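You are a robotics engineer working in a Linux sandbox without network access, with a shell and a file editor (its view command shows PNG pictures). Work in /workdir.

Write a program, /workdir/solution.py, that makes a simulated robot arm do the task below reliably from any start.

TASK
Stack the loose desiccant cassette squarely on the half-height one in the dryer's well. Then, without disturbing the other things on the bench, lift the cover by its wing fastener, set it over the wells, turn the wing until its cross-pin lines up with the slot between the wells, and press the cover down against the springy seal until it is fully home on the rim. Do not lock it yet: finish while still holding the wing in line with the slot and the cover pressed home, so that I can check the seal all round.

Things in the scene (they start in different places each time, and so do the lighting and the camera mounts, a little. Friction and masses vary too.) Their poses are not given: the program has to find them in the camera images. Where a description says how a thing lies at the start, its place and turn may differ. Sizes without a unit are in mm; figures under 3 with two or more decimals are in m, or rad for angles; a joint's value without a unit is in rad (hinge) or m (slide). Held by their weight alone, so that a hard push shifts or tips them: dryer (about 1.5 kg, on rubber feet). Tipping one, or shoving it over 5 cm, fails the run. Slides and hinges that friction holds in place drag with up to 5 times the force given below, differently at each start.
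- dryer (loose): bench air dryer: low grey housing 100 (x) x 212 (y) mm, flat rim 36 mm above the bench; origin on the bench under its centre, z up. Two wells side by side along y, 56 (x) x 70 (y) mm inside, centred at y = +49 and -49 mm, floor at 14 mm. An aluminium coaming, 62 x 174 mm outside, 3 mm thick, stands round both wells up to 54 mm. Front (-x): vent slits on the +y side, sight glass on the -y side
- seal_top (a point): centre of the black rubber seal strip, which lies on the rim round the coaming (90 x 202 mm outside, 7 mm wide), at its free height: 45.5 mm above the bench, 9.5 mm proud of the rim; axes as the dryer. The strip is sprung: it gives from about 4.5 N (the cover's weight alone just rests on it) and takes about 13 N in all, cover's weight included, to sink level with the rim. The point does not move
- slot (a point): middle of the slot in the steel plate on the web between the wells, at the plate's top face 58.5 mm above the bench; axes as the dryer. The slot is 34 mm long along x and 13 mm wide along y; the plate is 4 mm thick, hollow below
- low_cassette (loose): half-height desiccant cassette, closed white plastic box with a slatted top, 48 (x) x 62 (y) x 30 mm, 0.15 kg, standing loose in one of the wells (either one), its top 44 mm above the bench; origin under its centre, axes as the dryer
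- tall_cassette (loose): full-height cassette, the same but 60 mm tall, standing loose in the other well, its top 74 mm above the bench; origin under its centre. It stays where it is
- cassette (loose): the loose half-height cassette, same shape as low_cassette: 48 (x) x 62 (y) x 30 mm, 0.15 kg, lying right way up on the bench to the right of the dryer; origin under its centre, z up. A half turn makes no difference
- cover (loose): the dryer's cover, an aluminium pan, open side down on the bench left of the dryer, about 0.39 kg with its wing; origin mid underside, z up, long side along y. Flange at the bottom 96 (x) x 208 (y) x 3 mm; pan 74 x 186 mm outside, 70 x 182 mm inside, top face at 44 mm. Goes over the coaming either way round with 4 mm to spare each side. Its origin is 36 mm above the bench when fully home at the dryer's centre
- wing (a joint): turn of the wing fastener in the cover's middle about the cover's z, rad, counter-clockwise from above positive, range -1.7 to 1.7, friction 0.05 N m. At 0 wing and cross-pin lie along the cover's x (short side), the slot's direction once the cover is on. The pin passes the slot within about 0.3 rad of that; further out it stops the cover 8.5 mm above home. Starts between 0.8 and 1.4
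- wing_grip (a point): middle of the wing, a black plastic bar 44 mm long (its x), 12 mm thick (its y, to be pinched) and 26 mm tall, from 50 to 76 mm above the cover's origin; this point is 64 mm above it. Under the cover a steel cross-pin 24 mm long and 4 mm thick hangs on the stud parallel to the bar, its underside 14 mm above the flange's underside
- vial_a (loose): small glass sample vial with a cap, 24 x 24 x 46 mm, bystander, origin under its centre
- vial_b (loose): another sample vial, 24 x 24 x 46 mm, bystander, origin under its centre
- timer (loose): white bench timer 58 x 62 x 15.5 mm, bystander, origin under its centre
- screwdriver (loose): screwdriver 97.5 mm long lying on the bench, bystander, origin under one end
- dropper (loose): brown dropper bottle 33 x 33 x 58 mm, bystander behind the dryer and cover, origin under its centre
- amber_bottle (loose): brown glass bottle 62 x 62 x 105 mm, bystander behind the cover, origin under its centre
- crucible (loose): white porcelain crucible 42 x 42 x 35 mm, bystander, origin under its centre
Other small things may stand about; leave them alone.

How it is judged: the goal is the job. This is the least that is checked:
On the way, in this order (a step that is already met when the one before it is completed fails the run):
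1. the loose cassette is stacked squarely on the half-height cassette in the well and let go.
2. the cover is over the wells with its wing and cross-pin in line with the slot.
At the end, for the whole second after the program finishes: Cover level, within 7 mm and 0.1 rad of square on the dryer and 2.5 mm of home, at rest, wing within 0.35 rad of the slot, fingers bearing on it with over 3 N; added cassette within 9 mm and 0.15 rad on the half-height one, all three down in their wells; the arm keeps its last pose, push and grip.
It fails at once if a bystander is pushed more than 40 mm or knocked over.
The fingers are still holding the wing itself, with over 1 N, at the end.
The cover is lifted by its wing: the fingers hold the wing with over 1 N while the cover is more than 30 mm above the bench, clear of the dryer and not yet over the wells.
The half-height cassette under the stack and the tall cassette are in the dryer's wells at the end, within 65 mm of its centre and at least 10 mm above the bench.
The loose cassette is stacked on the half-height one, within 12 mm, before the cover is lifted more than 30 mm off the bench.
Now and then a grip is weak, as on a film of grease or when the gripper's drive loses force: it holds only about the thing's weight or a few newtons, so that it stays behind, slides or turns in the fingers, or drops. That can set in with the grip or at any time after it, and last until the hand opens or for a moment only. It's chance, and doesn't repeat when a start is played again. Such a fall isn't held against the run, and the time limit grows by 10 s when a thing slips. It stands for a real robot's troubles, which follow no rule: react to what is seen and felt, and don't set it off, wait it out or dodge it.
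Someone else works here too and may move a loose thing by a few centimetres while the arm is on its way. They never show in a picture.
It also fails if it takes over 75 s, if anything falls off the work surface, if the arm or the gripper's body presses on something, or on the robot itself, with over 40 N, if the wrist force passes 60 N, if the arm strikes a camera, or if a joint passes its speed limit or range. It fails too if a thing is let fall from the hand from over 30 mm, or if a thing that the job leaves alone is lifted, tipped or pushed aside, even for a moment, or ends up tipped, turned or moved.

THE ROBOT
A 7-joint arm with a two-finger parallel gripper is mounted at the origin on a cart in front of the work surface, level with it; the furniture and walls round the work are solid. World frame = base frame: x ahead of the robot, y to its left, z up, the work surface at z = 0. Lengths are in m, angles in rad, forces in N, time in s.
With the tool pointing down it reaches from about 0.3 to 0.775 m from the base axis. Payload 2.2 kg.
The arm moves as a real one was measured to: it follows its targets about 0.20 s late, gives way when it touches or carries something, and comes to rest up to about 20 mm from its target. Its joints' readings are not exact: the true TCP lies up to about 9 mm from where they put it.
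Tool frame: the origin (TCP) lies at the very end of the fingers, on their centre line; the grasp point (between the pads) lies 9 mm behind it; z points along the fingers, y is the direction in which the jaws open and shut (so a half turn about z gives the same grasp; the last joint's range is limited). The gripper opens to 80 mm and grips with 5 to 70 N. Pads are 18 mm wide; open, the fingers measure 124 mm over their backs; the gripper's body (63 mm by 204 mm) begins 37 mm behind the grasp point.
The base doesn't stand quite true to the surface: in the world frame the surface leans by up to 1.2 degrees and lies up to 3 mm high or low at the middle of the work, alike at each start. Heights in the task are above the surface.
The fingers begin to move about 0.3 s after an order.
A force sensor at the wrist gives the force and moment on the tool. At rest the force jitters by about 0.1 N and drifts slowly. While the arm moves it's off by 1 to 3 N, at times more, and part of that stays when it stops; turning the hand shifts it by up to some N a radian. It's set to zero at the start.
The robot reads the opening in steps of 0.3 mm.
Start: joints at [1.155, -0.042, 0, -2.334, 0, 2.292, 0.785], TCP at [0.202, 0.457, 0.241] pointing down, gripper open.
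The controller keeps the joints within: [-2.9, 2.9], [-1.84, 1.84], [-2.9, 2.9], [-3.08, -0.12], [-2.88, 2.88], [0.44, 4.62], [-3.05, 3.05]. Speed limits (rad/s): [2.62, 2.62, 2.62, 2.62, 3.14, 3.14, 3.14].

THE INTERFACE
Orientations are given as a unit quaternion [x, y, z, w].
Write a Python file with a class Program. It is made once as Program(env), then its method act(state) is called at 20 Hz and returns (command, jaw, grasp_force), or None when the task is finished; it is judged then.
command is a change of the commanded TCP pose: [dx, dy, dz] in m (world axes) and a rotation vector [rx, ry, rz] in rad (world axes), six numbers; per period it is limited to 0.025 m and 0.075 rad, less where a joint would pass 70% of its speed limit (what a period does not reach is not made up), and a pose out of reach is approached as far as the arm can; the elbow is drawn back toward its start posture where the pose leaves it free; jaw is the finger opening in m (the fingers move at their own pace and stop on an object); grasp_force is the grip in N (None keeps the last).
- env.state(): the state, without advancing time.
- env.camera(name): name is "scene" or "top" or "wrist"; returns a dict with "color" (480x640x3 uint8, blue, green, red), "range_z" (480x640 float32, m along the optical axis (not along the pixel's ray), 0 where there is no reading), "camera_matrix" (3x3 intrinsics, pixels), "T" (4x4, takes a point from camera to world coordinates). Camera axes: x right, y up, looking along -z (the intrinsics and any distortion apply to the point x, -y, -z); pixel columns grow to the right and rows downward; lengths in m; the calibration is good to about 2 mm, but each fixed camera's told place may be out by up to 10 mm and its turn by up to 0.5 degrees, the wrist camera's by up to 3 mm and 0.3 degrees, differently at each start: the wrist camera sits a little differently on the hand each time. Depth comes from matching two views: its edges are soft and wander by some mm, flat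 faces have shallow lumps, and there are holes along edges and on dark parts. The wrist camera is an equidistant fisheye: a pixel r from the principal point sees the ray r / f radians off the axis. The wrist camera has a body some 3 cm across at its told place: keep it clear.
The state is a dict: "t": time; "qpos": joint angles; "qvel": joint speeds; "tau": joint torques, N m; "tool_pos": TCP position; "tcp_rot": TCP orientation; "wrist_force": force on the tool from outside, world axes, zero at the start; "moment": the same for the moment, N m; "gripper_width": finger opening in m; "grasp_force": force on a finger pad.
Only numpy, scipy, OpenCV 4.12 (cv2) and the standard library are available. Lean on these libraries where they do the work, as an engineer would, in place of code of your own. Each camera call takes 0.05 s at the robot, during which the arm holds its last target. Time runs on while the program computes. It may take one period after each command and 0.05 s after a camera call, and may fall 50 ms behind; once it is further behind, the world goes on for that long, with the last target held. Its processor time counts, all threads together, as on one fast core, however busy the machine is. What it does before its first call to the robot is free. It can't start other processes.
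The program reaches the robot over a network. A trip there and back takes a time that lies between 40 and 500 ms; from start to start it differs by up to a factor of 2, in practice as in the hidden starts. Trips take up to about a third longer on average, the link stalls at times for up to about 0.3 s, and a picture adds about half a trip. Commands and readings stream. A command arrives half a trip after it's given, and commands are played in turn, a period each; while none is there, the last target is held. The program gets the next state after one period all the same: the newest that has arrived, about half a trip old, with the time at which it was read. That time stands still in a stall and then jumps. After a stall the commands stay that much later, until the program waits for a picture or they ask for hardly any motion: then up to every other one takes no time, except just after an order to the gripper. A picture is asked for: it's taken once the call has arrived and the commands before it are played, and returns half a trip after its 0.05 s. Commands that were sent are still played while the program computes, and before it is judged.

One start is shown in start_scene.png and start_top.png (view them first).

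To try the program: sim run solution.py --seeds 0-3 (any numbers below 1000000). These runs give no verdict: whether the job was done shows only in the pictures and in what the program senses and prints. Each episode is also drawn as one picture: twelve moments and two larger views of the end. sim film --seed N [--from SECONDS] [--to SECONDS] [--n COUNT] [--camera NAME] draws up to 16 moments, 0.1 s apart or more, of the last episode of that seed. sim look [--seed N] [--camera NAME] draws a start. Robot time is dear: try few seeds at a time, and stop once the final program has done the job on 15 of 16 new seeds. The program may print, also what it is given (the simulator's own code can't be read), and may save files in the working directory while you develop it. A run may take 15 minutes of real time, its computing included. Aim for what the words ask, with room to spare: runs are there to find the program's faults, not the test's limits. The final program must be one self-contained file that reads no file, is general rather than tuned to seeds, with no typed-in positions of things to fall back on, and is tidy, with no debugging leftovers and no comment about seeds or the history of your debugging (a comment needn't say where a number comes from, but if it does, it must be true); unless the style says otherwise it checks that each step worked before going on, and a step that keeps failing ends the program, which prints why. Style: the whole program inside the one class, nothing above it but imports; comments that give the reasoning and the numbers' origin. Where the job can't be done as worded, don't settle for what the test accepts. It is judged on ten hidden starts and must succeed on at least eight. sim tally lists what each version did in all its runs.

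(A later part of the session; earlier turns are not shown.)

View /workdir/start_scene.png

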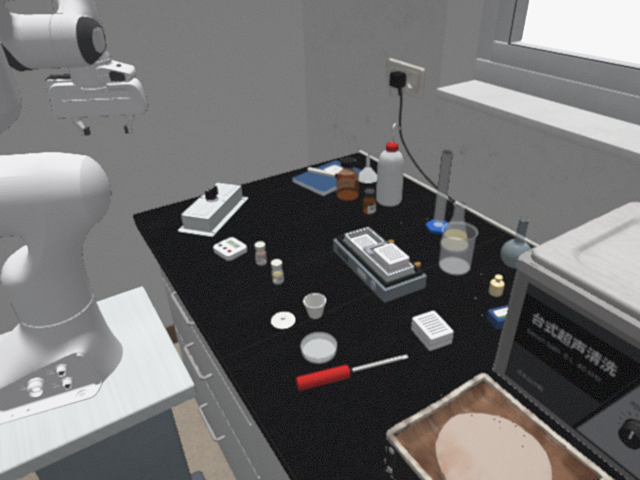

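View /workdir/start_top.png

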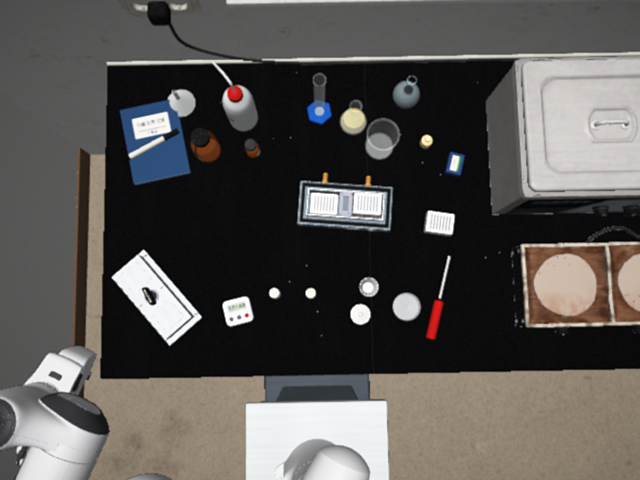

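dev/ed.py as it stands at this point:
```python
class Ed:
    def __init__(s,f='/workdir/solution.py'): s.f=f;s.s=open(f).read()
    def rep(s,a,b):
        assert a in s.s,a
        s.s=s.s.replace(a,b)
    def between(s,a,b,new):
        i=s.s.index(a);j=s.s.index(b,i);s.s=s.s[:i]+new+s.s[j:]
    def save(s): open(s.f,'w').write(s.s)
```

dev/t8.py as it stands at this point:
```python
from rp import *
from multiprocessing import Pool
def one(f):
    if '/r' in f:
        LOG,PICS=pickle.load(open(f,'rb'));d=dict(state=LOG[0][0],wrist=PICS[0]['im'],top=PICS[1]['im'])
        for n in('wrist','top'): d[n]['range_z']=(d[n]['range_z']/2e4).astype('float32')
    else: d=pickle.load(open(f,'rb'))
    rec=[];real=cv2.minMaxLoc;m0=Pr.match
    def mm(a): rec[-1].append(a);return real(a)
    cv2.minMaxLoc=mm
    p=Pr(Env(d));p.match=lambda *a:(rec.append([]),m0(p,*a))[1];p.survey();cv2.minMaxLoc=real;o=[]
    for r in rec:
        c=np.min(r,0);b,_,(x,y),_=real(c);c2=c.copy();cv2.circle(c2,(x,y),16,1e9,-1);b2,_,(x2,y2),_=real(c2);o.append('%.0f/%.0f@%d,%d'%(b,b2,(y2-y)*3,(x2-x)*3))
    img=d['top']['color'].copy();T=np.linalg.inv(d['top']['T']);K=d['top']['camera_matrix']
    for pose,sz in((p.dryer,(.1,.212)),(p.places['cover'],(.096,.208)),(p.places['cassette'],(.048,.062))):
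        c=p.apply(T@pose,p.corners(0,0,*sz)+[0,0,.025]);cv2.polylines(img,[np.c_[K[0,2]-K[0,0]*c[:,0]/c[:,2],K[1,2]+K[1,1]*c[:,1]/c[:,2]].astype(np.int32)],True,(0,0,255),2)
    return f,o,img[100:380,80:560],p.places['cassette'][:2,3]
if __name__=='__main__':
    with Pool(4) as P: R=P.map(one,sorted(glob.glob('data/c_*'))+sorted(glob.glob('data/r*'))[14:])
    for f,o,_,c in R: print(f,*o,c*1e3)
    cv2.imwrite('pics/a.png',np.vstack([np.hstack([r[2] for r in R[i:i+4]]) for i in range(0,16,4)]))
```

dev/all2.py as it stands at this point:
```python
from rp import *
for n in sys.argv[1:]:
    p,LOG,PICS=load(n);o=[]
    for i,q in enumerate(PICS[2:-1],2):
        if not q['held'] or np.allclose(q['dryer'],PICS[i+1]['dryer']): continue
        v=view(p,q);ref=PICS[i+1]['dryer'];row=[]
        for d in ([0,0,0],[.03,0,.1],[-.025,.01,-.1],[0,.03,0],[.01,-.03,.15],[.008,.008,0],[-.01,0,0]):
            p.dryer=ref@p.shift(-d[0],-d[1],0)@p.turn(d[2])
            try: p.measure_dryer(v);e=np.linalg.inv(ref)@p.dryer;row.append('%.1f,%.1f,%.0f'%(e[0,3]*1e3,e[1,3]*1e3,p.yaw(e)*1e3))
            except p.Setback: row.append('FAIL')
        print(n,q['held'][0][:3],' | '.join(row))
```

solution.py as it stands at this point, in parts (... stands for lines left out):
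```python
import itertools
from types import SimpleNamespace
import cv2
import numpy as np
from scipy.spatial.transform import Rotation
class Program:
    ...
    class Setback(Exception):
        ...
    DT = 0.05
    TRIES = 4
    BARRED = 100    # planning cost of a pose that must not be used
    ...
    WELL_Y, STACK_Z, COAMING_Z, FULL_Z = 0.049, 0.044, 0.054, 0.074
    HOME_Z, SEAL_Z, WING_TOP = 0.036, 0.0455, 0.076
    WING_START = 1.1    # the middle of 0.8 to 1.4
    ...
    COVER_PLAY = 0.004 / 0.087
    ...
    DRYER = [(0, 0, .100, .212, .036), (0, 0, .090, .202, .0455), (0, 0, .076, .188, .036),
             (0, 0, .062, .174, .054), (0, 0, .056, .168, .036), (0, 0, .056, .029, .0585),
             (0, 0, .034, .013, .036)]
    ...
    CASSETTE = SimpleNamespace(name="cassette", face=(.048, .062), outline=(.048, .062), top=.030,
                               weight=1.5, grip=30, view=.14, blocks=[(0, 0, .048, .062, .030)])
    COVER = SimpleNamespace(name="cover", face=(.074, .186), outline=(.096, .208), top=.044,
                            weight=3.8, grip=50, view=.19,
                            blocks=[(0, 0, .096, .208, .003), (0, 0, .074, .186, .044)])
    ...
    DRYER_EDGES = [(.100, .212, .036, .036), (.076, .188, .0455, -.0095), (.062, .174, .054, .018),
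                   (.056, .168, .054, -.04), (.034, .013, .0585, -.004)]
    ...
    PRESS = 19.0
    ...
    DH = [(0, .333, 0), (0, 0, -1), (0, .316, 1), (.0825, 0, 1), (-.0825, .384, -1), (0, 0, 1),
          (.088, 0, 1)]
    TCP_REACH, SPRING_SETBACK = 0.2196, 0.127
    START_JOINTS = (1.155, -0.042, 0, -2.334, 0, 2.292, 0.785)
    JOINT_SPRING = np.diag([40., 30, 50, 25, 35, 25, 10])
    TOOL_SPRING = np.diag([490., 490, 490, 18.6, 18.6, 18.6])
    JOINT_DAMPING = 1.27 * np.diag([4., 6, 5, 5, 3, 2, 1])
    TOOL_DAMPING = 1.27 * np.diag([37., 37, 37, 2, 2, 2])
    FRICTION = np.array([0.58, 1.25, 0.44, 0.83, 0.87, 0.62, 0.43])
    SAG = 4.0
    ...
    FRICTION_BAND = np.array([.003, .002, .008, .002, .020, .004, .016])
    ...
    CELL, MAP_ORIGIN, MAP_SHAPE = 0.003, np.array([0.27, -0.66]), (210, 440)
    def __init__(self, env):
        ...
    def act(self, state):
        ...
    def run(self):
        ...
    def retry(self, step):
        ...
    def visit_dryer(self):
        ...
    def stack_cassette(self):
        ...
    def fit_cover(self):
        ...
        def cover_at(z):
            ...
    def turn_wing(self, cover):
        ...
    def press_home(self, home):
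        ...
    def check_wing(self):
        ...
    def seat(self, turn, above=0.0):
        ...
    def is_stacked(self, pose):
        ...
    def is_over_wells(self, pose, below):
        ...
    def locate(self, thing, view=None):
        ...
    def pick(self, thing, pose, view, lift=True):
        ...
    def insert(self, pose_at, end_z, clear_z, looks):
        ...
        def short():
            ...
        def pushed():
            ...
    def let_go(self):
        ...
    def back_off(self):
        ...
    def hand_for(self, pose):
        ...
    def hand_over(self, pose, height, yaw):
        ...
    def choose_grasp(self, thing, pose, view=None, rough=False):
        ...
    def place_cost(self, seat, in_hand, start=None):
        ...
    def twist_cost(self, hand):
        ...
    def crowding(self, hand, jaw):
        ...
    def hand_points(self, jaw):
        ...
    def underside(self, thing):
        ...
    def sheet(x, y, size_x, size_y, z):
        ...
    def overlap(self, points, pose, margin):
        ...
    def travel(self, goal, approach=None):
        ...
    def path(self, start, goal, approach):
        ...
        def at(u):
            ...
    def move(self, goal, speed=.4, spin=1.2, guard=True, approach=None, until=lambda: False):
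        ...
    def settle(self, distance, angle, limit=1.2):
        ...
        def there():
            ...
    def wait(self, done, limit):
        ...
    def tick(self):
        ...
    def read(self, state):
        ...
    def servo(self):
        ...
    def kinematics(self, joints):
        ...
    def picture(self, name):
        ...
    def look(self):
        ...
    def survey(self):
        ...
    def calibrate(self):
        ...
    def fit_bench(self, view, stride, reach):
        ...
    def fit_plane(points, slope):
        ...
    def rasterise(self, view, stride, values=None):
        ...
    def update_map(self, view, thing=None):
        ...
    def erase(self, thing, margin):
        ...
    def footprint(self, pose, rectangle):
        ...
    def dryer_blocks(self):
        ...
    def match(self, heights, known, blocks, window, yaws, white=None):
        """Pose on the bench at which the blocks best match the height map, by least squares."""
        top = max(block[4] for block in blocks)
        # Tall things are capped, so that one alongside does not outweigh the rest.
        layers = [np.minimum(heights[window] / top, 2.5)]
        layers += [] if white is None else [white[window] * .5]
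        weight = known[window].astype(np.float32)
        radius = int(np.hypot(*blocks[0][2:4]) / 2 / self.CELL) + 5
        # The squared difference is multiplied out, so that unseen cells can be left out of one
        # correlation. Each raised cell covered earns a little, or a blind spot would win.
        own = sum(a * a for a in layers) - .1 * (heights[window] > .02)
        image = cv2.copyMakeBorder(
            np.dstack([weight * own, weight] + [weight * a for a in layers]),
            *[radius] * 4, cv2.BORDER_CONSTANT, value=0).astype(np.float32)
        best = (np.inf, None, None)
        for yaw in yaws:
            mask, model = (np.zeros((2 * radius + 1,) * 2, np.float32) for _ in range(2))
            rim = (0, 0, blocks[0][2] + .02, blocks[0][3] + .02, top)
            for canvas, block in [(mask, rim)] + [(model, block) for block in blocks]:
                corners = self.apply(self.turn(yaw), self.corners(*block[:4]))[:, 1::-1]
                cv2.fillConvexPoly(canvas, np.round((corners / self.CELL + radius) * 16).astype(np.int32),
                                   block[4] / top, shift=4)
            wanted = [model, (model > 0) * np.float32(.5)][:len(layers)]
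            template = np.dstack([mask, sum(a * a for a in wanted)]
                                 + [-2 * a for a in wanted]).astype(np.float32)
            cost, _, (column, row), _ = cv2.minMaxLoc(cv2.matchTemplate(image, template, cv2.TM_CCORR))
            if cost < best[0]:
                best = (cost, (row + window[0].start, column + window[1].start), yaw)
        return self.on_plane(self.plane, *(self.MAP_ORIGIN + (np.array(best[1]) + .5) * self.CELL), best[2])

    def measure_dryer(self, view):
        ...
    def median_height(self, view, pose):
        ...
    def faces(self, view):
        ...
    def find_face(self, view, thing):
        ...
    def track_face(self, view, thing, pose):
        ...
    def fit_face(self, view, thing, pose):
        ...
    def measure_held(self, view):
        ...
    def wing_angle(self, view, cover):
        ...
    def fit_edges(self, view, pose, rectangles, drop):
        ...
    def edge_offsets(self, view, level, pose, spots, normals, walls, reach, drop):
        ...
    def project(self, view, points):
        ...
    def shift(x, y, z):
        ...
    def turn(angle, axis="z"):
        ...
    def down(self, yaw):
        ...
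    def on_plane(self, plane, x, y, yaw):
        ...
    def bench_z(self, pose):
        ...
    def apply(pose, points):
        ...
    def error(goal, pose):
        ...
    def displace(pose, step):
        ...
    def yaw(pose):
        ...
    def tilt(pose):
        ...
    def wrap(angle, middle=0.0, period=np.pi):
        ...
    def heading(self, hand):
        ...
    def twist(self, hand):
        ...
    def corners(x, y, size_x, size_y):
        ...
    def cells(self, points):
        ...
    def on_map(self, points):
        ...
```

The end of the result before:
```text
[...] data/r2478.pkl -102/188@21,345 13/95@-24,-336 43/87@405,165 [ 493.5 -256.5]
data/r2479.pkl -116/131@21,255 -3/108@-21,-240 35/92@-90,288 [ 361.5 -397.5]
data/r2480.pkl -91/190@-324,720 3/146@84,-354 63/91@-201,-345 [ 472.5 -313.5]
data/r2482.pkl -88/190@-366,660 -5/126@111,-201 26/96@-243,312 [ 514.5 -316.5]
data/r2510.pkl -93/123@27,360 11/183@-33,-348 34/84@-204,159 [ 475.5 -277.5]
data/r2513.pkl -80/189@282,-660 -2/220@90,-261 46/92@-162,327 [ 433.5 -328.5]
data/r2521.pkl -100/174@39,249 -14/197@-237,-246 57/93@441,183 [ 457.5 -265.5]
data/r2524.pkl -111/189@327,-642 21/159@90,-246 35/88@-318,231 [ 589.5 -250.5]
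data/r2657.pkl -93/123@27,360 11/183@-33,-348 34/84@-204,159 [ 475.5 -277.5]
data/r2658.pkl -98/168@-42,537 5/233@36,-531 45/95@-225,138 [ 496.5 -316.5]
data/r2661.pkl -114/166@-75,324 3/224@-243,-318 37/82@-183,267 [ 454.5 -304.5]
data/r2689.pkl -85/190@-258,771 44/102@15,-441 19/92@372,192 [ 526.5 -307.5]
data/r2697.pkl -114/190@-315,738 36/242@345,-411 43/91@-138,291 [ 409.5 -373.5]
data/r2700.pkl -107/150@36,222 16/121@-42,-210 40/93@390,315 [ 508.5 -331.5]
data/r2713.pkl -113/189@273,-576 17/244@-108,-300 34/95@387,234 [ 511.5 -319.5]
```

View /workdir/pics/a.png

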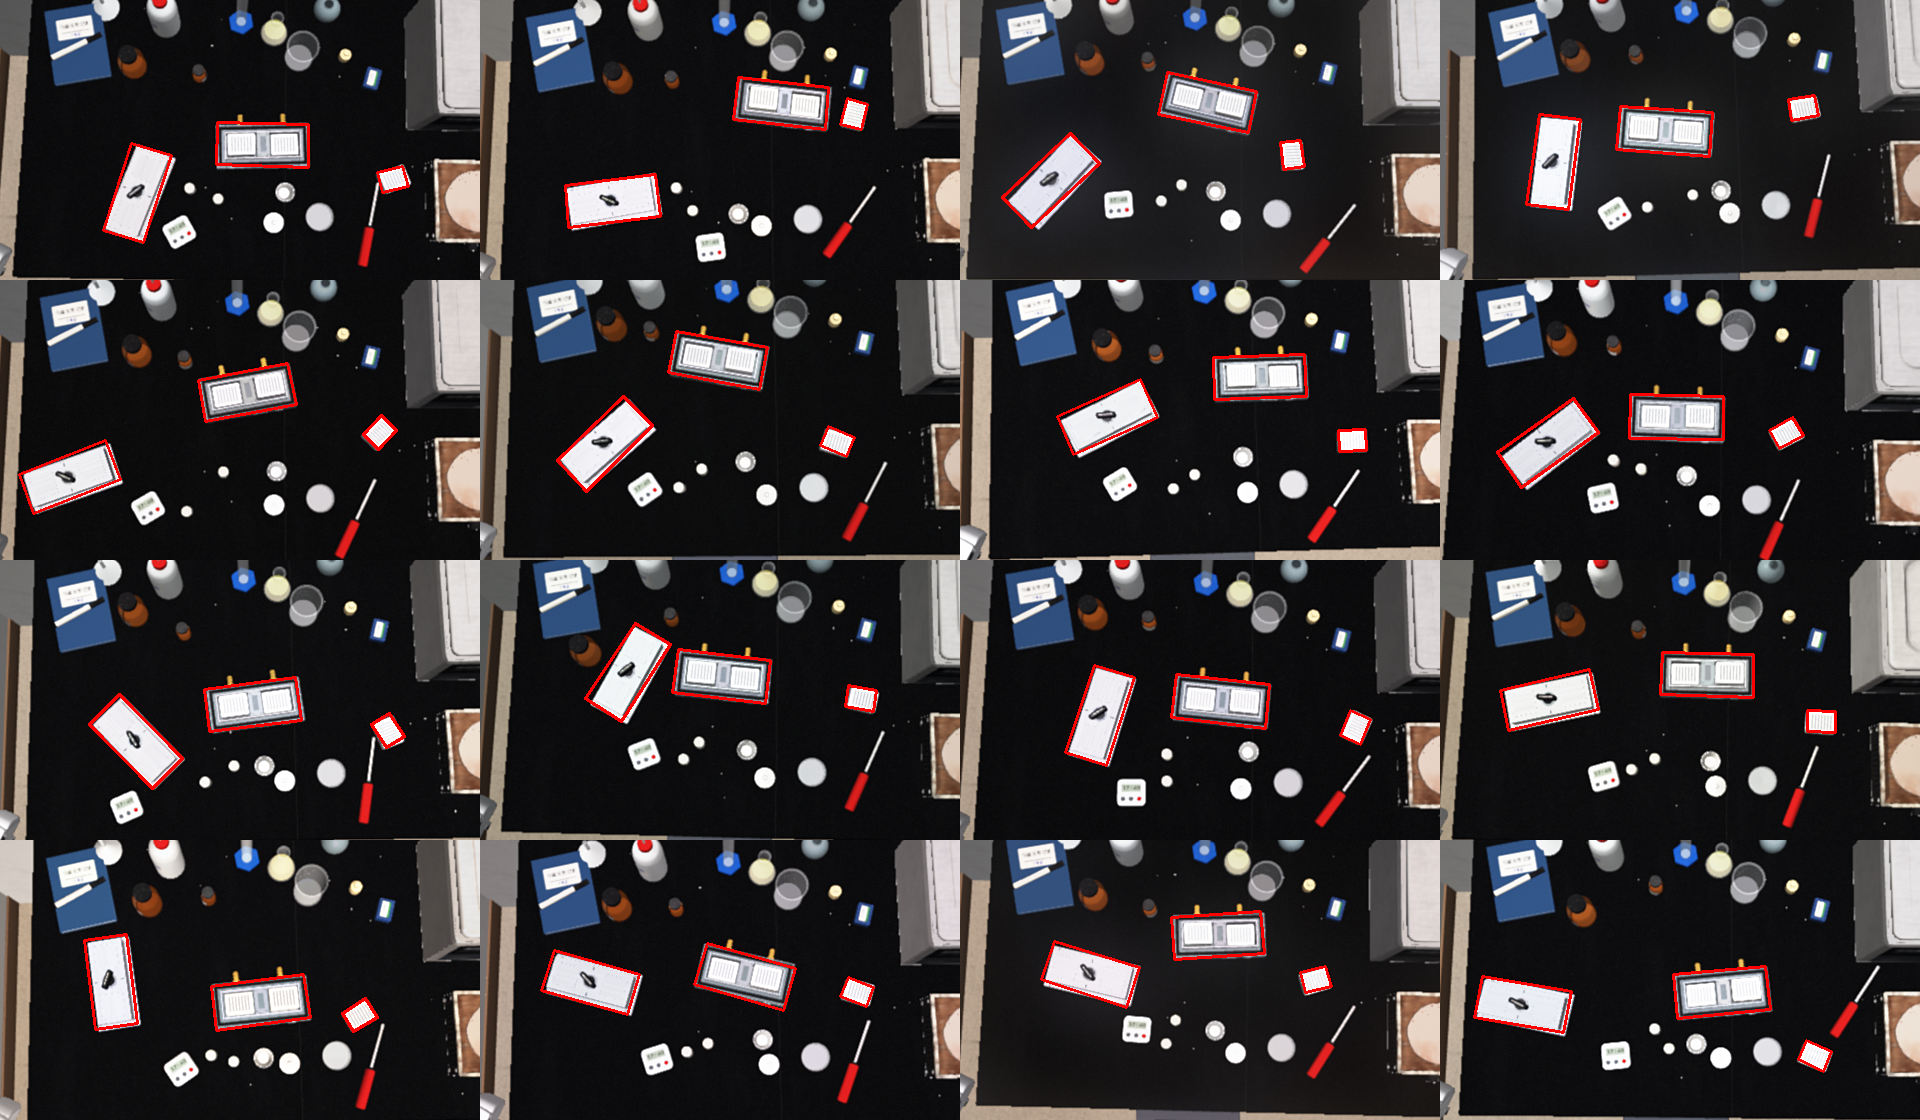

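```bash
cd /workdir; cat > dev/e1.py <<'E'
from ed import Ed
e=Ed()
e.rep("cv2.BORDER_CONSTANT, value=0).astype","cv2.BORDER_CONSTANT, value=(0, 1, 0, 0)).astype")
e.rep("""correlation. Each raised cell covered earns a little, or a blind spot would win.
""","""correlation. Each raised cell covered earns a little, or a blind spot would win;
        # outside the window counts as bare bench.
""")
e.save()
E
python3 dev/e1.py; python3 dev/mk.py; OMP_NUM_THREADS=1 python3 dev/t8.py | awk '{print $2,$3,$4}' | column -c 200; OMP_NUM_THREADS=1 python3 dev/all2.py 1541 1542 1718 1719 1721 1785 | grep -c FAIL; sed -n '/def choose_grasp/,$p' solution.py
```

```text
0
    def choose_grasp(self, thing, pose, view=None, rough=False):
        """The least awkward grasp that keeps the hand clear: (hand pose, width gripped).

        The hand may lean about the jaws' axis, which leaves the pads flat on the thing; it
        leans further only the way that raises the camera, which otherwise sees too flat.
        """
        if thing is self.COVER:
            # With the tips 56 mm up, the whole pads lie on the wing, 6 mm above its hub. Higher
            # grips are for when the hand's body has to pass over a bottle. A flipped hand ends
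            # up with its camera on the near side of the dryer, and has further to turn.
            wing = self.wing_angle(view, pose)
            far = self.wrap(self.yaw(pose), self.yaw(self.dryer)) - self.yaw(pose)
            options = [(far + wing + flip, .012, z, along, lean,
                        flip + 150 * (z - .056) + 150 * abs(along))
                       for flip in (0, np.pi) for z in (.056, .061, .066)
                       for along in (0, .008, -.008) for lean in (0, .25, -.25)]
        else:
            # In the well the tips must stay above the coaming (10 mm up the cassette) or, when
            # gripping lengthwise, above the slot plate (14.5 mm).
            options = [(yaw + flip, width, z + .009 * np.sin(abs(lean)), along, lean,
                        cost + 60 * abs(along))
                       for yaw, width, z, cost in ((np.pi / 2, .048, .015, 0), (0, .062, .0185, 1.2))
                       for flip in (0, np.pi) for along in (0, .01, -.01)
                       for lean in (0, .25, -.25, .5)]
        ranked = []
        for yaw, width, z, along, lean, cost in options:
            grasp = (pose @ self.turn(yaw) @ self.shift(along, 0, z) @ self.down(0)
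                     @ self.turn(lean, "y"))
            cost += 4 * abs(lean) + self.twist_cost(grasp)
            cost += .6 * abs(self.heading(grasp) - self.heading(self.tool))
            ranked.append((cost, len(ranked), grasp, width))
        best = (np.inf, None, None)
        for cost, _, grasp, width in sorted(ranked):
            if cost >= best[0]:
                break
            cost += self.crowding(grasp, min(.08, width + .02))
            if thing is self.CASSETTE and cost < best[0]:
                in_hand = np.linalg.inv(grasp) @ pose
                cost += min(self.place_cost(self.seat(a), in_hand, grasp) for a in (0, np.pi))
            if cost < best[0]:
                best = (cost, grasp, width)
        if best[0] >= self.BARRED and not rough:
            raise self.Setback(f"there is no room to grip the {thing.name}")
        return best[1:]

    def place_cost(self, seat, in_hand, start=None):
        """Cost of the hand's pose at the well: the turn to get there, and what it comes near."""
        hand = seat @ np.linalg.inv(in_hand)
        swing = abs(self.heading(hand) - self.heading(self.target if start is None else start))
        return .3 * swing + self.twist_cost(hand) + self.crowding(hand, None)

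    def twist_cost(self, hand):
        """Keep 0.35 rad from the end of the last joint's range, and from a straight wrist.

        Over this bench the forearm points outward about 0.6 rad from straight down. The last
        joint's angle follows from how that direction lies in the hand's frame.
        """
        outward = self.turn(np.arctan2(hand[1, 3], hand[0, 3]))
        x, y, z = (outward @ self.turn(np.pi - .6, "y"))[:3, 2] @ hand[:3, :3]
        upright = self.twist(hand)
        twist = max(abs(upright), abs(self.wrap(np.pi / 4 - np.arctan2(y, x), upright, 2 * np.pi)))
        return self.BARRED if twist > 2.7 or z > np.cos(.33) else .15 * twist

    def crowding(self, hand, jaw):
        """Cost of coming near the height map: none with 15 mm to spare, barred if it touches."""
        points = self.hand_points(jaw)
        for margin, cost in ((0, self.BARRED), (.003, 20), (.006, 6), (.009, 3), (.015, 1)):
            if self.overlap(points, hand, margin) > -min(margin, .006):
                return cost
        return 0

    def hand_points(self, jaw):
        """Points on the undersides of the hand's parts, in the tool frame."""
        if ("hand", jaw) not in self.cache:
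            # Slices of the body (40 mm thick low down, as the wrist camera sees it), the wrist
            # and the camera; then each finger's 12 mm tip and its 22 mm root.
            parts = [(0, 0, .046, .204, -.046), (0, 0, .056, .204, -.075), (0, 0, .063, .204, -.105),
                     (0, 0, .11, .11, -.13), (0, 0, .11, .11, -.19),
                     (.084, .006, .044, .044, -.07), (.084, .006, .044, .044, -.115)]
            for side in (1, -1) if jaw else ():
                parts += [(0, side * (jaw / 2 + .006), .018, .012, 0),
                          (0, side * (jaw / 2 + .011), .022, .022, -.018)]
            self.cache["hand", jaw] = np.vstack([self.sheet(*part) for part in parts])
        return self.cache["hand", jaw]

    def underside(self, thing):
        return self.sheet(0, 0, *thing.outline, 0)

    @staticmethod
    def sheet(x, y, size_x, size_y, z):
        axes = [np.linspace(-s / 2, s / 2, int(s / .006) + 2) for s in (size_x, size_y)]
        return np.array([(x + a, y + b, z) for a, b in itertools.product(*axes)])

    def overlap(self, points, pose, margin):
        """How far the points must rise to clear all that stands within the margin of them."""
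        if margin not in self.grown:
            size = 2 * round(margin / self.CELL) + 1
            self.grown[margin] = cv2.dilate(
                self.heights, cv2.getStructuringElement(cv2.MORPH_ELLIPSE, (size, size)))
        points = self.apply(pose, points)
        cell = np.clip(self.cells(points), 0, np.array(self.MAP_SHAPE) - 1)
        floor = points[:, :2] @ self.plane[:2] + self.plane[2]
        return (self.grown[margin][cell[:, 0], cell[:, 1]] + floor - points[:, 2]).max()

    def travel(self, goal, approach=None):
        """Go to a pose, first rising only as far as what stands in the way demands."""
        points, speed = self.hand_points(.08), .4
        if self.held is not None:
            # Slower, so that a thing that slips lands flat; a cassette would tumble from 0.5 m/s.
            speed = .3
            points = np.vstack([points, self.apply(self.held.in_hand, self.underside(self.held.thing))])
        start = self.target
        path = self.path(start, goal, approach)
        poses = [path(u) for u in np.linspace(0, 1, 6 + int(np.linalg.norm((goal - start)[:2, 3]) / .02))]
        # 12 mm of headroom over whatever is within 12 mm; the ends have been planned already.
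        lifts = np.array([self.overlap(points, pose, .012) + .012 for pose in poses])
        if lifts[1:].max() > .003:
            level = max(pose[2, 3] + lift for pose, lift in zip(poses, lifts) if lift > 0)
            ends = [self.shift(0, 0, max(level - pose[2, 3], 0)) @ pose for pose in (start, goal)]
            yield from self.move(ends[0], speed=.2)
            yield from self.move(ends[1], speed, approach=approach)
            approach = None
        yield from self.move(goal, speed, approach=approach)

    # ================================================================ motion

    def path(self, start, goal, approach):
        """Poses from 0 to 1 along a path whose turn goes the way the last joint's range allows.

        It is straight, or else a parabola that comes in from goal + approach, turning early.
        """
        yaw = self.heading(start), self.heading(goal)
        first, last = (Rotation.from_matrix((self.turn(-a) @ pose)[:3, :3])
                       for a, pose in zip(yaw, (start, goal)))
        lean = (last * first.inv()).as_rotvec()

        def at(u):
            part = u if approach is None else u * (2 - u)
            pose = start + part * (goal - start)
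            if approach is not None:
                pose[:3, 3] += 2 * u * (1 - u) * approach
            pose[:3, :3] = (Rotation.from_rotvec([0, 0, yaw[0] + part * (yaw[1] - yaw[0])])
                            * Rotation.from_rotvec(part * lean) * first).as_matrix()
            return pose
        return at

    def move(self, goal, speed=.4, spin=1.2, guard=True, approach=None, until=lambda: False):
        """Smooth move at peak rates that stay under those at which commands get cut short."""
        start, path = self.target, self.path(self.target, goal, approach)
        distance = np.linalg.norm((goal - start)[:3, 3])
        swing = max(abs(self.heading(goal) - self.heading(start)),
                    2 * self.tilt(np.linalg.inv(start) @ goal),
                    .75 * abs(self.twist(goal) - self.twist(start)))
        if approach is not None:
            # The parabola is a little longer, and its turn peaks a third faster.
            distance, swing = 1.1 * distance, 1.33 * swing
        # The cubic ramp peaks at 1.5 times its mean rate; the root term allows 1 m/s2.
        time = max(1.5 * distance / speed, 1.5 * swing / spin, np.sqrt(6 * distance))
        for u in np.linspace(0, 1, int(time / self.DT) + 2)[1:]:
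            if until():
                return
            # 20 N is far beyond anything carried and half of what the arm may press with.
            if guard and np.linalg.norm(self.state["wrist_force"]) > 20:
                raise self.Setback("the hand ran into something")
            self.target = path(u * u * (3 - 2 * u))
            yield from self.tick()

    def settle(self, distance, angle, limit=1.2):
        """Wait until the arm has stayed at its target for three periods, or time is up."""
        near = []

        def there():
            error = self.error(self.target, self.tool)
            near.append(np.linalg.norm(error[:2]) < distance and abs(error[2]) < 2 * distance
                        and np.linalg.norm(error[3:]) < angle)
            return sum(near[-3:]) == 3
        yield from self.wait(there, limit)

    def wait(self, done, limit):
        for _ in range(round(limit / self.DT)):
            if done():
                return
            yield from self.tick()

    def tick(self):
        """One control period, with a check on the grip.

        A thing that has gone lets the fingers close, and one that turns prises them open. If the
        pad force sags the fingers squeeze harder; then, where the thing can be put down, it is
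        gripped anew, but under way the dryer is the nearest place to put it.
        """
        held = self.held
        if held is not None:
            if abs(self.state["gripper_width"] - held.width) > .003:
                self.places[held.thing.name] = self.tool @ held.in_hand
                raise self.Setback(f"the {held.thing.name} slipped from the fingers")
            if self.state["grasp_force"] < .8 * held.thing.grip:
                self.grip = 70
                if not held.under_way:
                    raise self.Setback(f"the grip on the {held.thing.name} is weak")
        yield

    def read(self, state):
        self.state = state
        self.tool = self.shift(*state["tool_pos"])
        self.tool[:3, :3] = Rotation.from_quat(state["tcp_rot"]).as_matrix()

    def servo(self):
        """Step of the commanded pose that makes the arm itself follow the target.

        The arm is a soft spring with dry friction in its joints, which leaves it up to 10 mm
        off. The command leads the target by the stretch that carries the load and, joint by
        joint, the friction. As that is no more than the friction itself, a late reading cannot
        make it overshoot. A slow integral takes up what is left.
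        """
        _, jacobian = self.kinematics(self.state["qpos"])
        at_spring = jacobian.copy()
        at_spring[:3] += np.cross(jacobian[3:].T, -self.SPRING_SETBACK * self.tool[:3, 2]).T
        stiffness = self.JOINT_SPRING + at_spring.T @ self.TOOL_SPRING @ at_spring
        error = self.error(self.target, self.tool)
        wanted = np.tanh(np.linalg.pinv(jacobian) @ error / self.FRICTION_BAND)
        self.friction_sign += .5 * (wanted - self.friction_sign)
        torque = self.FRICTION * self.friction_sign + jacobian[2] * (self.load + self.SAG)

        # The damping makes some directions lag more than others, which would bend a straight
        # move; even the lag out to 0.12 s. That matters only in the slow moves near things, so
        # the rate is capped at 0.2 rad/s.
        rate = np.linalg.pinv(jacobian) @ self.error(self.target, self.recent[-1]) / self.DT
        rate /= max(1, np.abs(rate).max() / .2)
        damping = self.JOINT_DAMPING + at_spring.T @ self.TOOL_DAMPING @ at_spring
        torque += (damping - .12 * stiffness) @ rate

        # Trim only while the target has stood still, or sunk slowly, for longer than all lags.
        self.recent = self.recent[1:] + [self.target]
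        moved = self.error(self.target, self.recent[0])
        if not self.touching and (np.abs(moved) < (.002, .002, .03, .01, .01, .01)).all():
            limit = np.array([.004, .004, .004 * (abs(moved[2]) < .001), .015, .015, .015])
            self.trim += .8 * self.DT * np.clip(error, -limit, limit)

        lead = jacobian @ np.linalg.solve(stiffness, torque) + self.trim
        step = self.error(self.displace(self.target, lead), self.command)
        step /= max(1, np.linalg.norm(step[:3]) / .024, np.linalg.norm(step[3:]) / .072)
        self.command = self.displace(self.command, step)
        return step

    def kinematics(self, joints):
        """TCP pose and Jacobian."""
        frame, axes, origins = np.eye(4), [], []
        for (a, d, twist), angle in zip(self.DH, joints):
            frame = frame @ self.turn(twist * np.pi / 2, "x") @ self.shift(a, 0, d) @ self.turn(angle)
            axes.append(frame[:3, 2])
            origins.append(frame[:3, 3])
        tool = frame @ self.shift(0, 0, self.TCP_REACH) @ self.turn(-np.pi / 4)
        return tool, np.hstack([np.cross(axes, tool[:3, 3] - np.array(origins)), axes]).T

    # ================================================================ pictures

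    def picture(self, name):
        """A picture with its world points; `sure` leaves out holes and the smear at depth steps."""
        shot = self.env.camera(name)
        matrix, depth = shot["camera_matrix"], shot["range_z"]
        if name not in self.cache:
            row, column = np.indices(depth.shape)
            x, y = (column - matrix[0, 2]) / matrix[0, 0], (row - matrix[1, 2]) / matrix[1, 1]
            radius = np.hypot(x, y) + 1e-9
            gain = np.tan(radius) / radius if name == "wrist" else 1
            self.cache[name] = np.dstack([x * gain, -y * gain, -np.ones_like(x)]).astype(np.float32)
        camera = shot["T"] @ self.mount_error if name == "wrist" else shot["T"]
        points = cv2.transform(self.cache[name] * depth[..., None], camera[:3])
        kernel = np.ones((3, 3), np.uint8)
        spread = cv2.dilate(depth, kernel) - cv2.erode(np.where(depth > 0, depth, 9), kernel)
< truncated lines 273-429 >
...ference is multiplied out, so that unseen cells can be left out of one
        # correlation. Each raised cell covered earns a little, or a blind spot would win;
        # outside the window counts as bare bench.
        own = sum(a * a for a in layers) - .1 * (heights[window] > .02)
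        image = cv2.copyMakeBorder(
            np.dstack([weight * own, weight] + [weight * a for a in layers]),
            *[radius] * 4, cv2.BORDER_CONSTANT, value=(0, 1, 0, 0)).astype(np.float32)
        best = (np.inf, None, None)
        for yaw in yaws:
            mask, model = (np.zeros((2 * radius + 1,) * 2, np.float32) for _ in range(2))
            rim = (0, 0, blocks[0][2] + .02, blocks[0][3] + .02, top)
            for canvas, block in [(mask, rim)] + [(model, block) for block in blocks]:
                corners = self.apply(self.turn(yaw), self.corners(*block[:4]))[:, 1::-1]
                cv2.fillConvexPoly(canvas, np.round((corners / self.CELL + radius) * 16).astype(np.int32),
                                   block[4] / top, shift=4)
            wanted = [model, (model > 0) * np.float32(.5)][:len(layers)]
            template = np.dstack([mask, sum(a * a for a in wanted)]
                                 + [-2 * a for a in wanted]).astype(np.float32)
            cost, _, (column, row), _ = cv2.minMaxLoc(cv2.matchTemplate(image, template, cv2.TM_CCORR))
            if cost < best[0]:
                best = (cost, (row + window[0].start, column + window[1].start), yaw)
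        return self.on_plane(self.plane, *(self.MAP_ORIGIN + (np.array(best[1]) + .5) * self.CELL), best[2])

    def measure_dryer(self, view):
        """Fit the dryer's edges where it was last seen and, as it may have been moved, where the
        heights within 60 mm of there match it best. The fit with more edge in it counts."""
        last = self.on_plane(self.plane, *self.dryer[:2, 3], self.yaw(self.dryer))
        heights, _, known = self.rasterise(view, 2)
        # Whatever is held hangs above the full wells' height.
        known &= heights < self.FULL_Z + .004
        reach = round((.06 + .106) / self.CELL)
        window = tuple(slice(max(c - reach, 0), c + reach) for c in self.cells(last[None, :3, 3])[0])
        matched = self.match(heights, known, self.dryer_blocks(), window,
                             self.yaw(last) + np.arange(-.25, .26, .05))
        pose, _ = max((self.fit_edges(view, start, self.DRYER_EDGES, .004) for start in (last, matched)),
                      key=lambda fit: fit[1])
        if pose is None:
            raise self.Setback("the dryer's edges are not to be made out")
        self.dryer = pose

    def median_height(self, view, pose):
        local = self.apply(np.linalg.inv(pose), view.points[::2, ::2][view.sure[::2, ::2]])
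        inside = np.abs(local[:, :2]).max(axis=1) < .015
        return np.median(local[inside, 2]) if inside.any() else np.nan

    def faces(self, view):
        """Flat, bright, upward patches of the picture: (plane, points)."""
        points = view.points[::2, ::2]
        sure = view.sure[::2, ::2].astype(np.float32)
        smooth = cv2.blur(points * sure[..., None], (3, 3)) / (cv2.blur(sure, (3, 3))[..., None] + 1e-6)
        normal = np.cross(cv2.Sobel(smooth, -1, 1, 0, ksize=5), cv2.Sobel(smooth, -1, 0, 1, ksize=5))
        # Up to 0.65 rad of slope, so that a thing that fell onto an edge is found too.
        upward = np.abs(normal[..., 2]) > .8 * np.linalg.norm(normal, axis=2)
        bright = cv2.blur(view.grey, (5, 5))[::2, ::2] > 70
        mask = cv2.morphologyEx((upward & bright & (sure > 0)).astype(np.uint8), cv2.MORPH_CLOSE,
                                np.ones((2, 2), np.uint8))
        mask = cv2.morphologyEx(mask, cv2.MORPH_OPEN, np.ones((5, 5), np.uint8))
        count, labels, stats, _ = cv2.connectedComponentsWithStats(mask, connectivity=4)
        for label in range(1, count):
            if stats[label, cv2.CC_STAT_AREA] > 300:
                patch = points[(labels == label) & (sure > 0)]
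                plane = self.fit_plane(patch[::1 + len(patch) // 3000], np.zeros(2))
                yield plane, patch[np.abs(patch[:, 2] - patch[:, :2] @ plane[:2] - plane[2]) < .002]

    def find_face(self, view, thing):
        """Pose of the thing whose top face has the right size and is nearest to its last place."""
        found = []
        for plane, patch in self.faces(view):
            frame = self.on_plane(plane, 0, 0, 0)
            centre, size, angle = cv2.minAreaRect(
                self.apply(np.linalg.inv(frame), patch)[:, :2].astype(np.float32))
            # The patch stops up to 4 mm short of each edge.
            if np.abs(np.sort(size) - thing.face + .004).max() > .007:
                continue
            pose = (frame @ self.shift(*centre, -thing.top)
                    @ self.turn(np.radians(angle) + np.pi / 2 * (size[0] > size[1])))
            in_dryer = (np.linalg.inv(self.dryer) @ pose)[:3, 3]
            # The timer is too low to be it, and the wells' own cassettes are not meant.
            own = any(np.linalg.norm(in_dryer - (0, side * self.low_side * self.WELL_Y, z)) < .012
                      for side, z in ((1, .014), (-1, self.STACK_Z)))
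            if pose[2, 3] - self.bench_z(pose) > -.005 and not own:
                found.append(self.fit_face(view, thing, pose))
        last = self.places[thing.name]
        return min((pose for pose in found if pose is not None), default=None,
                   key=lambda pose: np.linalg.norm((pose - last)[:2, 3]))

    def track_face(self, view, thing, pose):
        """Refit a thing that is about where expected; its face may be partly out of view."""
        local = self.apply(np.linalg.inv(pose), view.points[::3, ::3][view.sure[::3, ::3]])
        local = local[(np.abs(local[:, :2]) < np.array(thing.face) / 2 - .004).all(axis=1)
                      & (np.abs(local[:, 2] - thing.top) < .02)]
        if len(local) < 150:
            return None
        face = self.on_plane(self.fit_plane(local, np.zeros(2)), 0, 0, 0)
        return self.fit_face(view, thing, pose @ face @ self.shift(0, 0, -thing.top))

    def fit_face(self, view, thing, pose):
        return self.fit_edges(view, pose, [(*thing.face, thing.top, thing.top)], .0025)[0]

    def measure_held(self, view):
        """See how the thing sits in the hand; a slide or a tip there means a weak grip."""
        held = self.held
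        pose = self.track_face(view, held.thing, view.tool @ held.in_hand)
        if pose is None:
            raise self.Setback(f"the {held.thing.name} is no longer seen in the hand")
        in_hand = np.linalg.inv(view.tool) @ pose
        slid = np.linalg.inv(held.in_hand) @ in_hand
        held.pose, held.in_hand = pose, in_hand
        if not held.under_way and (slid[2, 3] < -.003 or self.tilt(slid) > .1):
            raise self.Setback(f"the {held.thing.name} slides in the fingers")

    def wing_angle(self, view, cover):
        """The wing's turn on the cover, from the long axis of its top 6 mm."""
        local = self.apply(np.linalg.inv(cover), view.points[view.sure])
        bar = local[(np.hypot(local[:, 0], local[:, 1]) < .026)
                    & (np.abs(local[:, 2] - self.WING_TOP) < .004), :2]
        if len(bar) < 60:
            raise self.Setback("the wing is not to be seen")
        axis = np.linalg.eigh(np.cov(bar.T))[1][:, 1]
        return self.wrap(np.arctan2(axis[1], axis[0]), middle=.3)

    def fit_edges(self, view, pose, rectangles, drop):
        """Refine a pose's x, y and yaw on steps in the wrist camera's depth.

        Gives the pose, or None if it won't fit, and the number of spots on the edges that fit.
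        """
        spots, normals, walls = [], [], []
        for size_x, size_y, z, wall in rectangles:
            for axis, sign in itertools.product((0, 1), (1, -1)):
                half = np.array([size_x, size_y]) / 2
                # Corners are rounded, so stay 4 mm from them.
                for along in np.arange(.004 - half[1 - axis], half[1 - axis] - .004, .002):
                    spots.append((sign * half[0], along, z) if axis == 0 else (along, sign * half[1], z))
                    normals.append(np.eye(3)[axis] * sign * np.sign(wall))
                    walls.append(abs(wall))
        spots, normals = np.array(spots), np.array(normals)
        # The unknowns, all lengths: x, y, yaw as arc at a 20 mm radius, and how far blur and
        # rounding set all edges in. That is up to 1 mm, and is held near zero unless seen.
        basis = np.column_stack([normals[:, :2], np.cross(spots, normals)[:, 2] / .02,
                                 np.ones(len(spots))])
        prior = np.diag([.1, .1, .1, 2])
        level = cv2.transform(view.points, np.linalg.inv(pose)[2:3])
        level[~view.seen] = np.nan
        for reach, scale in ((.008, .003), (.006, .0015), (.006, .001)):
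            offset, in_view = self.edge_offsets(view, level, pose, spots, normals, walls, reach, drop)
            change = np.zeros(4)
            for _ in range(5):
                weight = (np.abs(offset) < reach) / (1 + ((offset - basis @ change) / scale) ** 2)
                normal_matrix = basis.T @ (weight[:, None] * basis)
                change = np.linalg.solve(normal_matrix + prior, basis.T @ (weight * offset))
            pose = pose @ self.shift(*change[:2], 0) @ self.turn(change[2] / .02)
        # Every direction must be fixed by over 10 mm of edge, and along either axis much of the
        # edge that is in view must fit.
        fits = np.abs(offset - basis @ change) < .0015
        share = min(fits[along].sum() / max(in_view[along].sum(), 1) for along in (normals != 0).T[:2])
        if np.linalg.eigvalsh(normal_matrix[:3, :3])[0] < 5 or share < .3:
            return None, 0
        return pose, fits.sum()

    def edge_offsets(self, view, level, pose, spots, normals, walls, reach, drop):
        """How far out each spot's step is seen (1 m if not at all), and whether it is in view.

        The picture is read across the edge at the edge's own height. A step begins where the
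        surface falls by `drop`; the edge is where it has made half its fall, which blur does
        not shift. A wall that faces the camera gets that low only some way out, which is
        allowed for. A fall from something higher up belongs to a thing that hides the edge.
        """
        pitch, span = .00025, 16
        across = np.arange(-reach - span * pitch, reach + span * pitch, pitch)
        lines = self.apply(pose, spots[:, None] + across[:, None] * normals[:, None])
        height = cv2.remap(level, self.project(view, lines), None, cv2.INTER_NEAREST,
                           borderValue=np.nan) - spots[:, 2:]
        # Holes lie along edges; bridge them.
        for row in height:
            seen = np.isfinite(row)
            if seen.sum() > len(row) / 2:
                row[:] = np.interp(across, across[seen], row[seen])
        begins = (height[:, :-1] >= -drop) & (height[:, 1:] < -drop)
        begins[:, :span] = begins[:, -span:] = False
        rows = np.arange(len(spots))
        begin = np.where(begins, np.abs(across[1:]), 1).argmin(axis=1).clip(span, len(across) - span - 1)
        before, after = (height[rows[:, None], begin[:, None] + sign * np.arange(span + 1)]
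                         for sign in (-1, 1))
        fall = np.fmax(drop, -after.min(axis=1) / 2)
        sight = self.apply(np.linalg.inv(pose), view.camera[:3, 3]) - spots
        slant = np.maximum((sight * normals).sum(axis=1) / sight[:, 2], 0)
        offset = (across[begin] + ((after < -fall[:, None]).argmax(axis=1) - .5) * pitch
                  - np.minimum(fall, walls) * slant)
        found = begins.any(axis=1) & (before.max(axis=1) < drop)
        return np.where(found, offset, 1), found | (height.max(axis=1) < drop)

    def project(self, view, points):
        """Pixels of world points in the equidistant fisheye."""
        x, y, z = np.moveaxis(self.apply(np.linalg.inv(view.camera), points), -1, 0)
        radius = np.hypot(x, y) + 1e-9
        gain = np.arctan2(radius, -z) / radius
        matrix = view.matrix
        return np.stack([matrix[0, 2] + matrix[0, 0] * gain * x,
                         matrix[1, 2] - matrix[1, 1] * gain * y], axis=-1).astype(np.float32)

    # ================================================================ geometry

    @staticmethod
    def shift(x, y, z):
        pose = np.eye(4)
        pose[:3, 3] = x, y, z
        return pose

    @staticmethod
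    def turn(angle, axis="z"):
        pose = np.eye(4)
        pose[:3, :3] = Rotation.from_rotvec(angle * np.eye(3)["xyz".index(axis)]).as_matrix()
        return pose

    def down(self, yaw):
        return self.turn(yaw) @ self.turn(np.pi, "x")

    def on_plane(self, plane, x, y, yaw):
        """Pose standing on the plane z = a x + b y + c."""
        pose = self.shift(x, y, plane @ (x, y, 1))
        pose[:3, :3] = Rotation.align_vectors([-plane[0], -plane[1], 1], [0, 0, 1])[0].as_matrix()
        return pose @ self.turn(yaw)

    def bench_z(self, pose):
        return self.plane @ (*pose[:2, 3], 1)

    @staticmethod
    def apply(pose, points):
        return points @ pose[:3, :3].T + pose[:3, 3]

    @staticmethod
    def error(goal, pose):
        """Shift and rotation vector, in world axes, that take a pose to the goal."""
        return np.r_[goal[:3, 3] - pose[:3, 3],
                     Rotation.from_matrix(goal[:3, :3] @ pose[:3, :3].T).as_rotvec()]

    @staticmethod
    def displace(pose, step):
        moved = pose.copy()
        moved[:3, 3] += step[:3]
        moved[:3, :3] = Rotation.from_rotvec(step[3:]).as_matrix() @ pose[:3, :3]
        return moved

    @staticmethod
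    def yaw(pose):
        return np.arctan2(pose[1, 0], pose[0, 0])

    @staticmethod
    def tilt(pose):
        return np.arccos(np.clip(pose[2, 2], -1, 1))

    @staticmethod
    def wrap(angle, middle=0.0, period=np.pi):
        return (angle - middle + period / 2) % period - period / 2 + middle

    def heading(self, hand):
        """The hand's yaw, counted round from where the last joint is at zero."""
        return self.wrap(self.yaw(hand), np.arctan2(hand[1, 3], hand[0, 3]) + np.pi / 4, 2 * np.pi)

    def twist(self, hand):
        """About the last joint's angle for a hand that points down."""
        return np.arctan2(hand[1, 3], hand[0, 3]) + np.pi / 4 - self.heading(hand)

    @staticmethod
    def corners(x, y, size_x, size_y):
        return np.array([(x + a * size_x / 2, y + b * size_y / 2, 0)
                         for a, b in ((1, 1), (1, -1), (-1, -1), (-1, 1))])

    def cells(self, points):
        return np.floor((points[:, :2] - self.MAP_ORIGIN) / self.CELL).astype(np.int32)

    def on_map(self, points):
        cell = self.cells(points)
        return ((cell >= 0) & (cell < self.MAP_SHAPE)).all(axis=1)
bash: column: command not found
```

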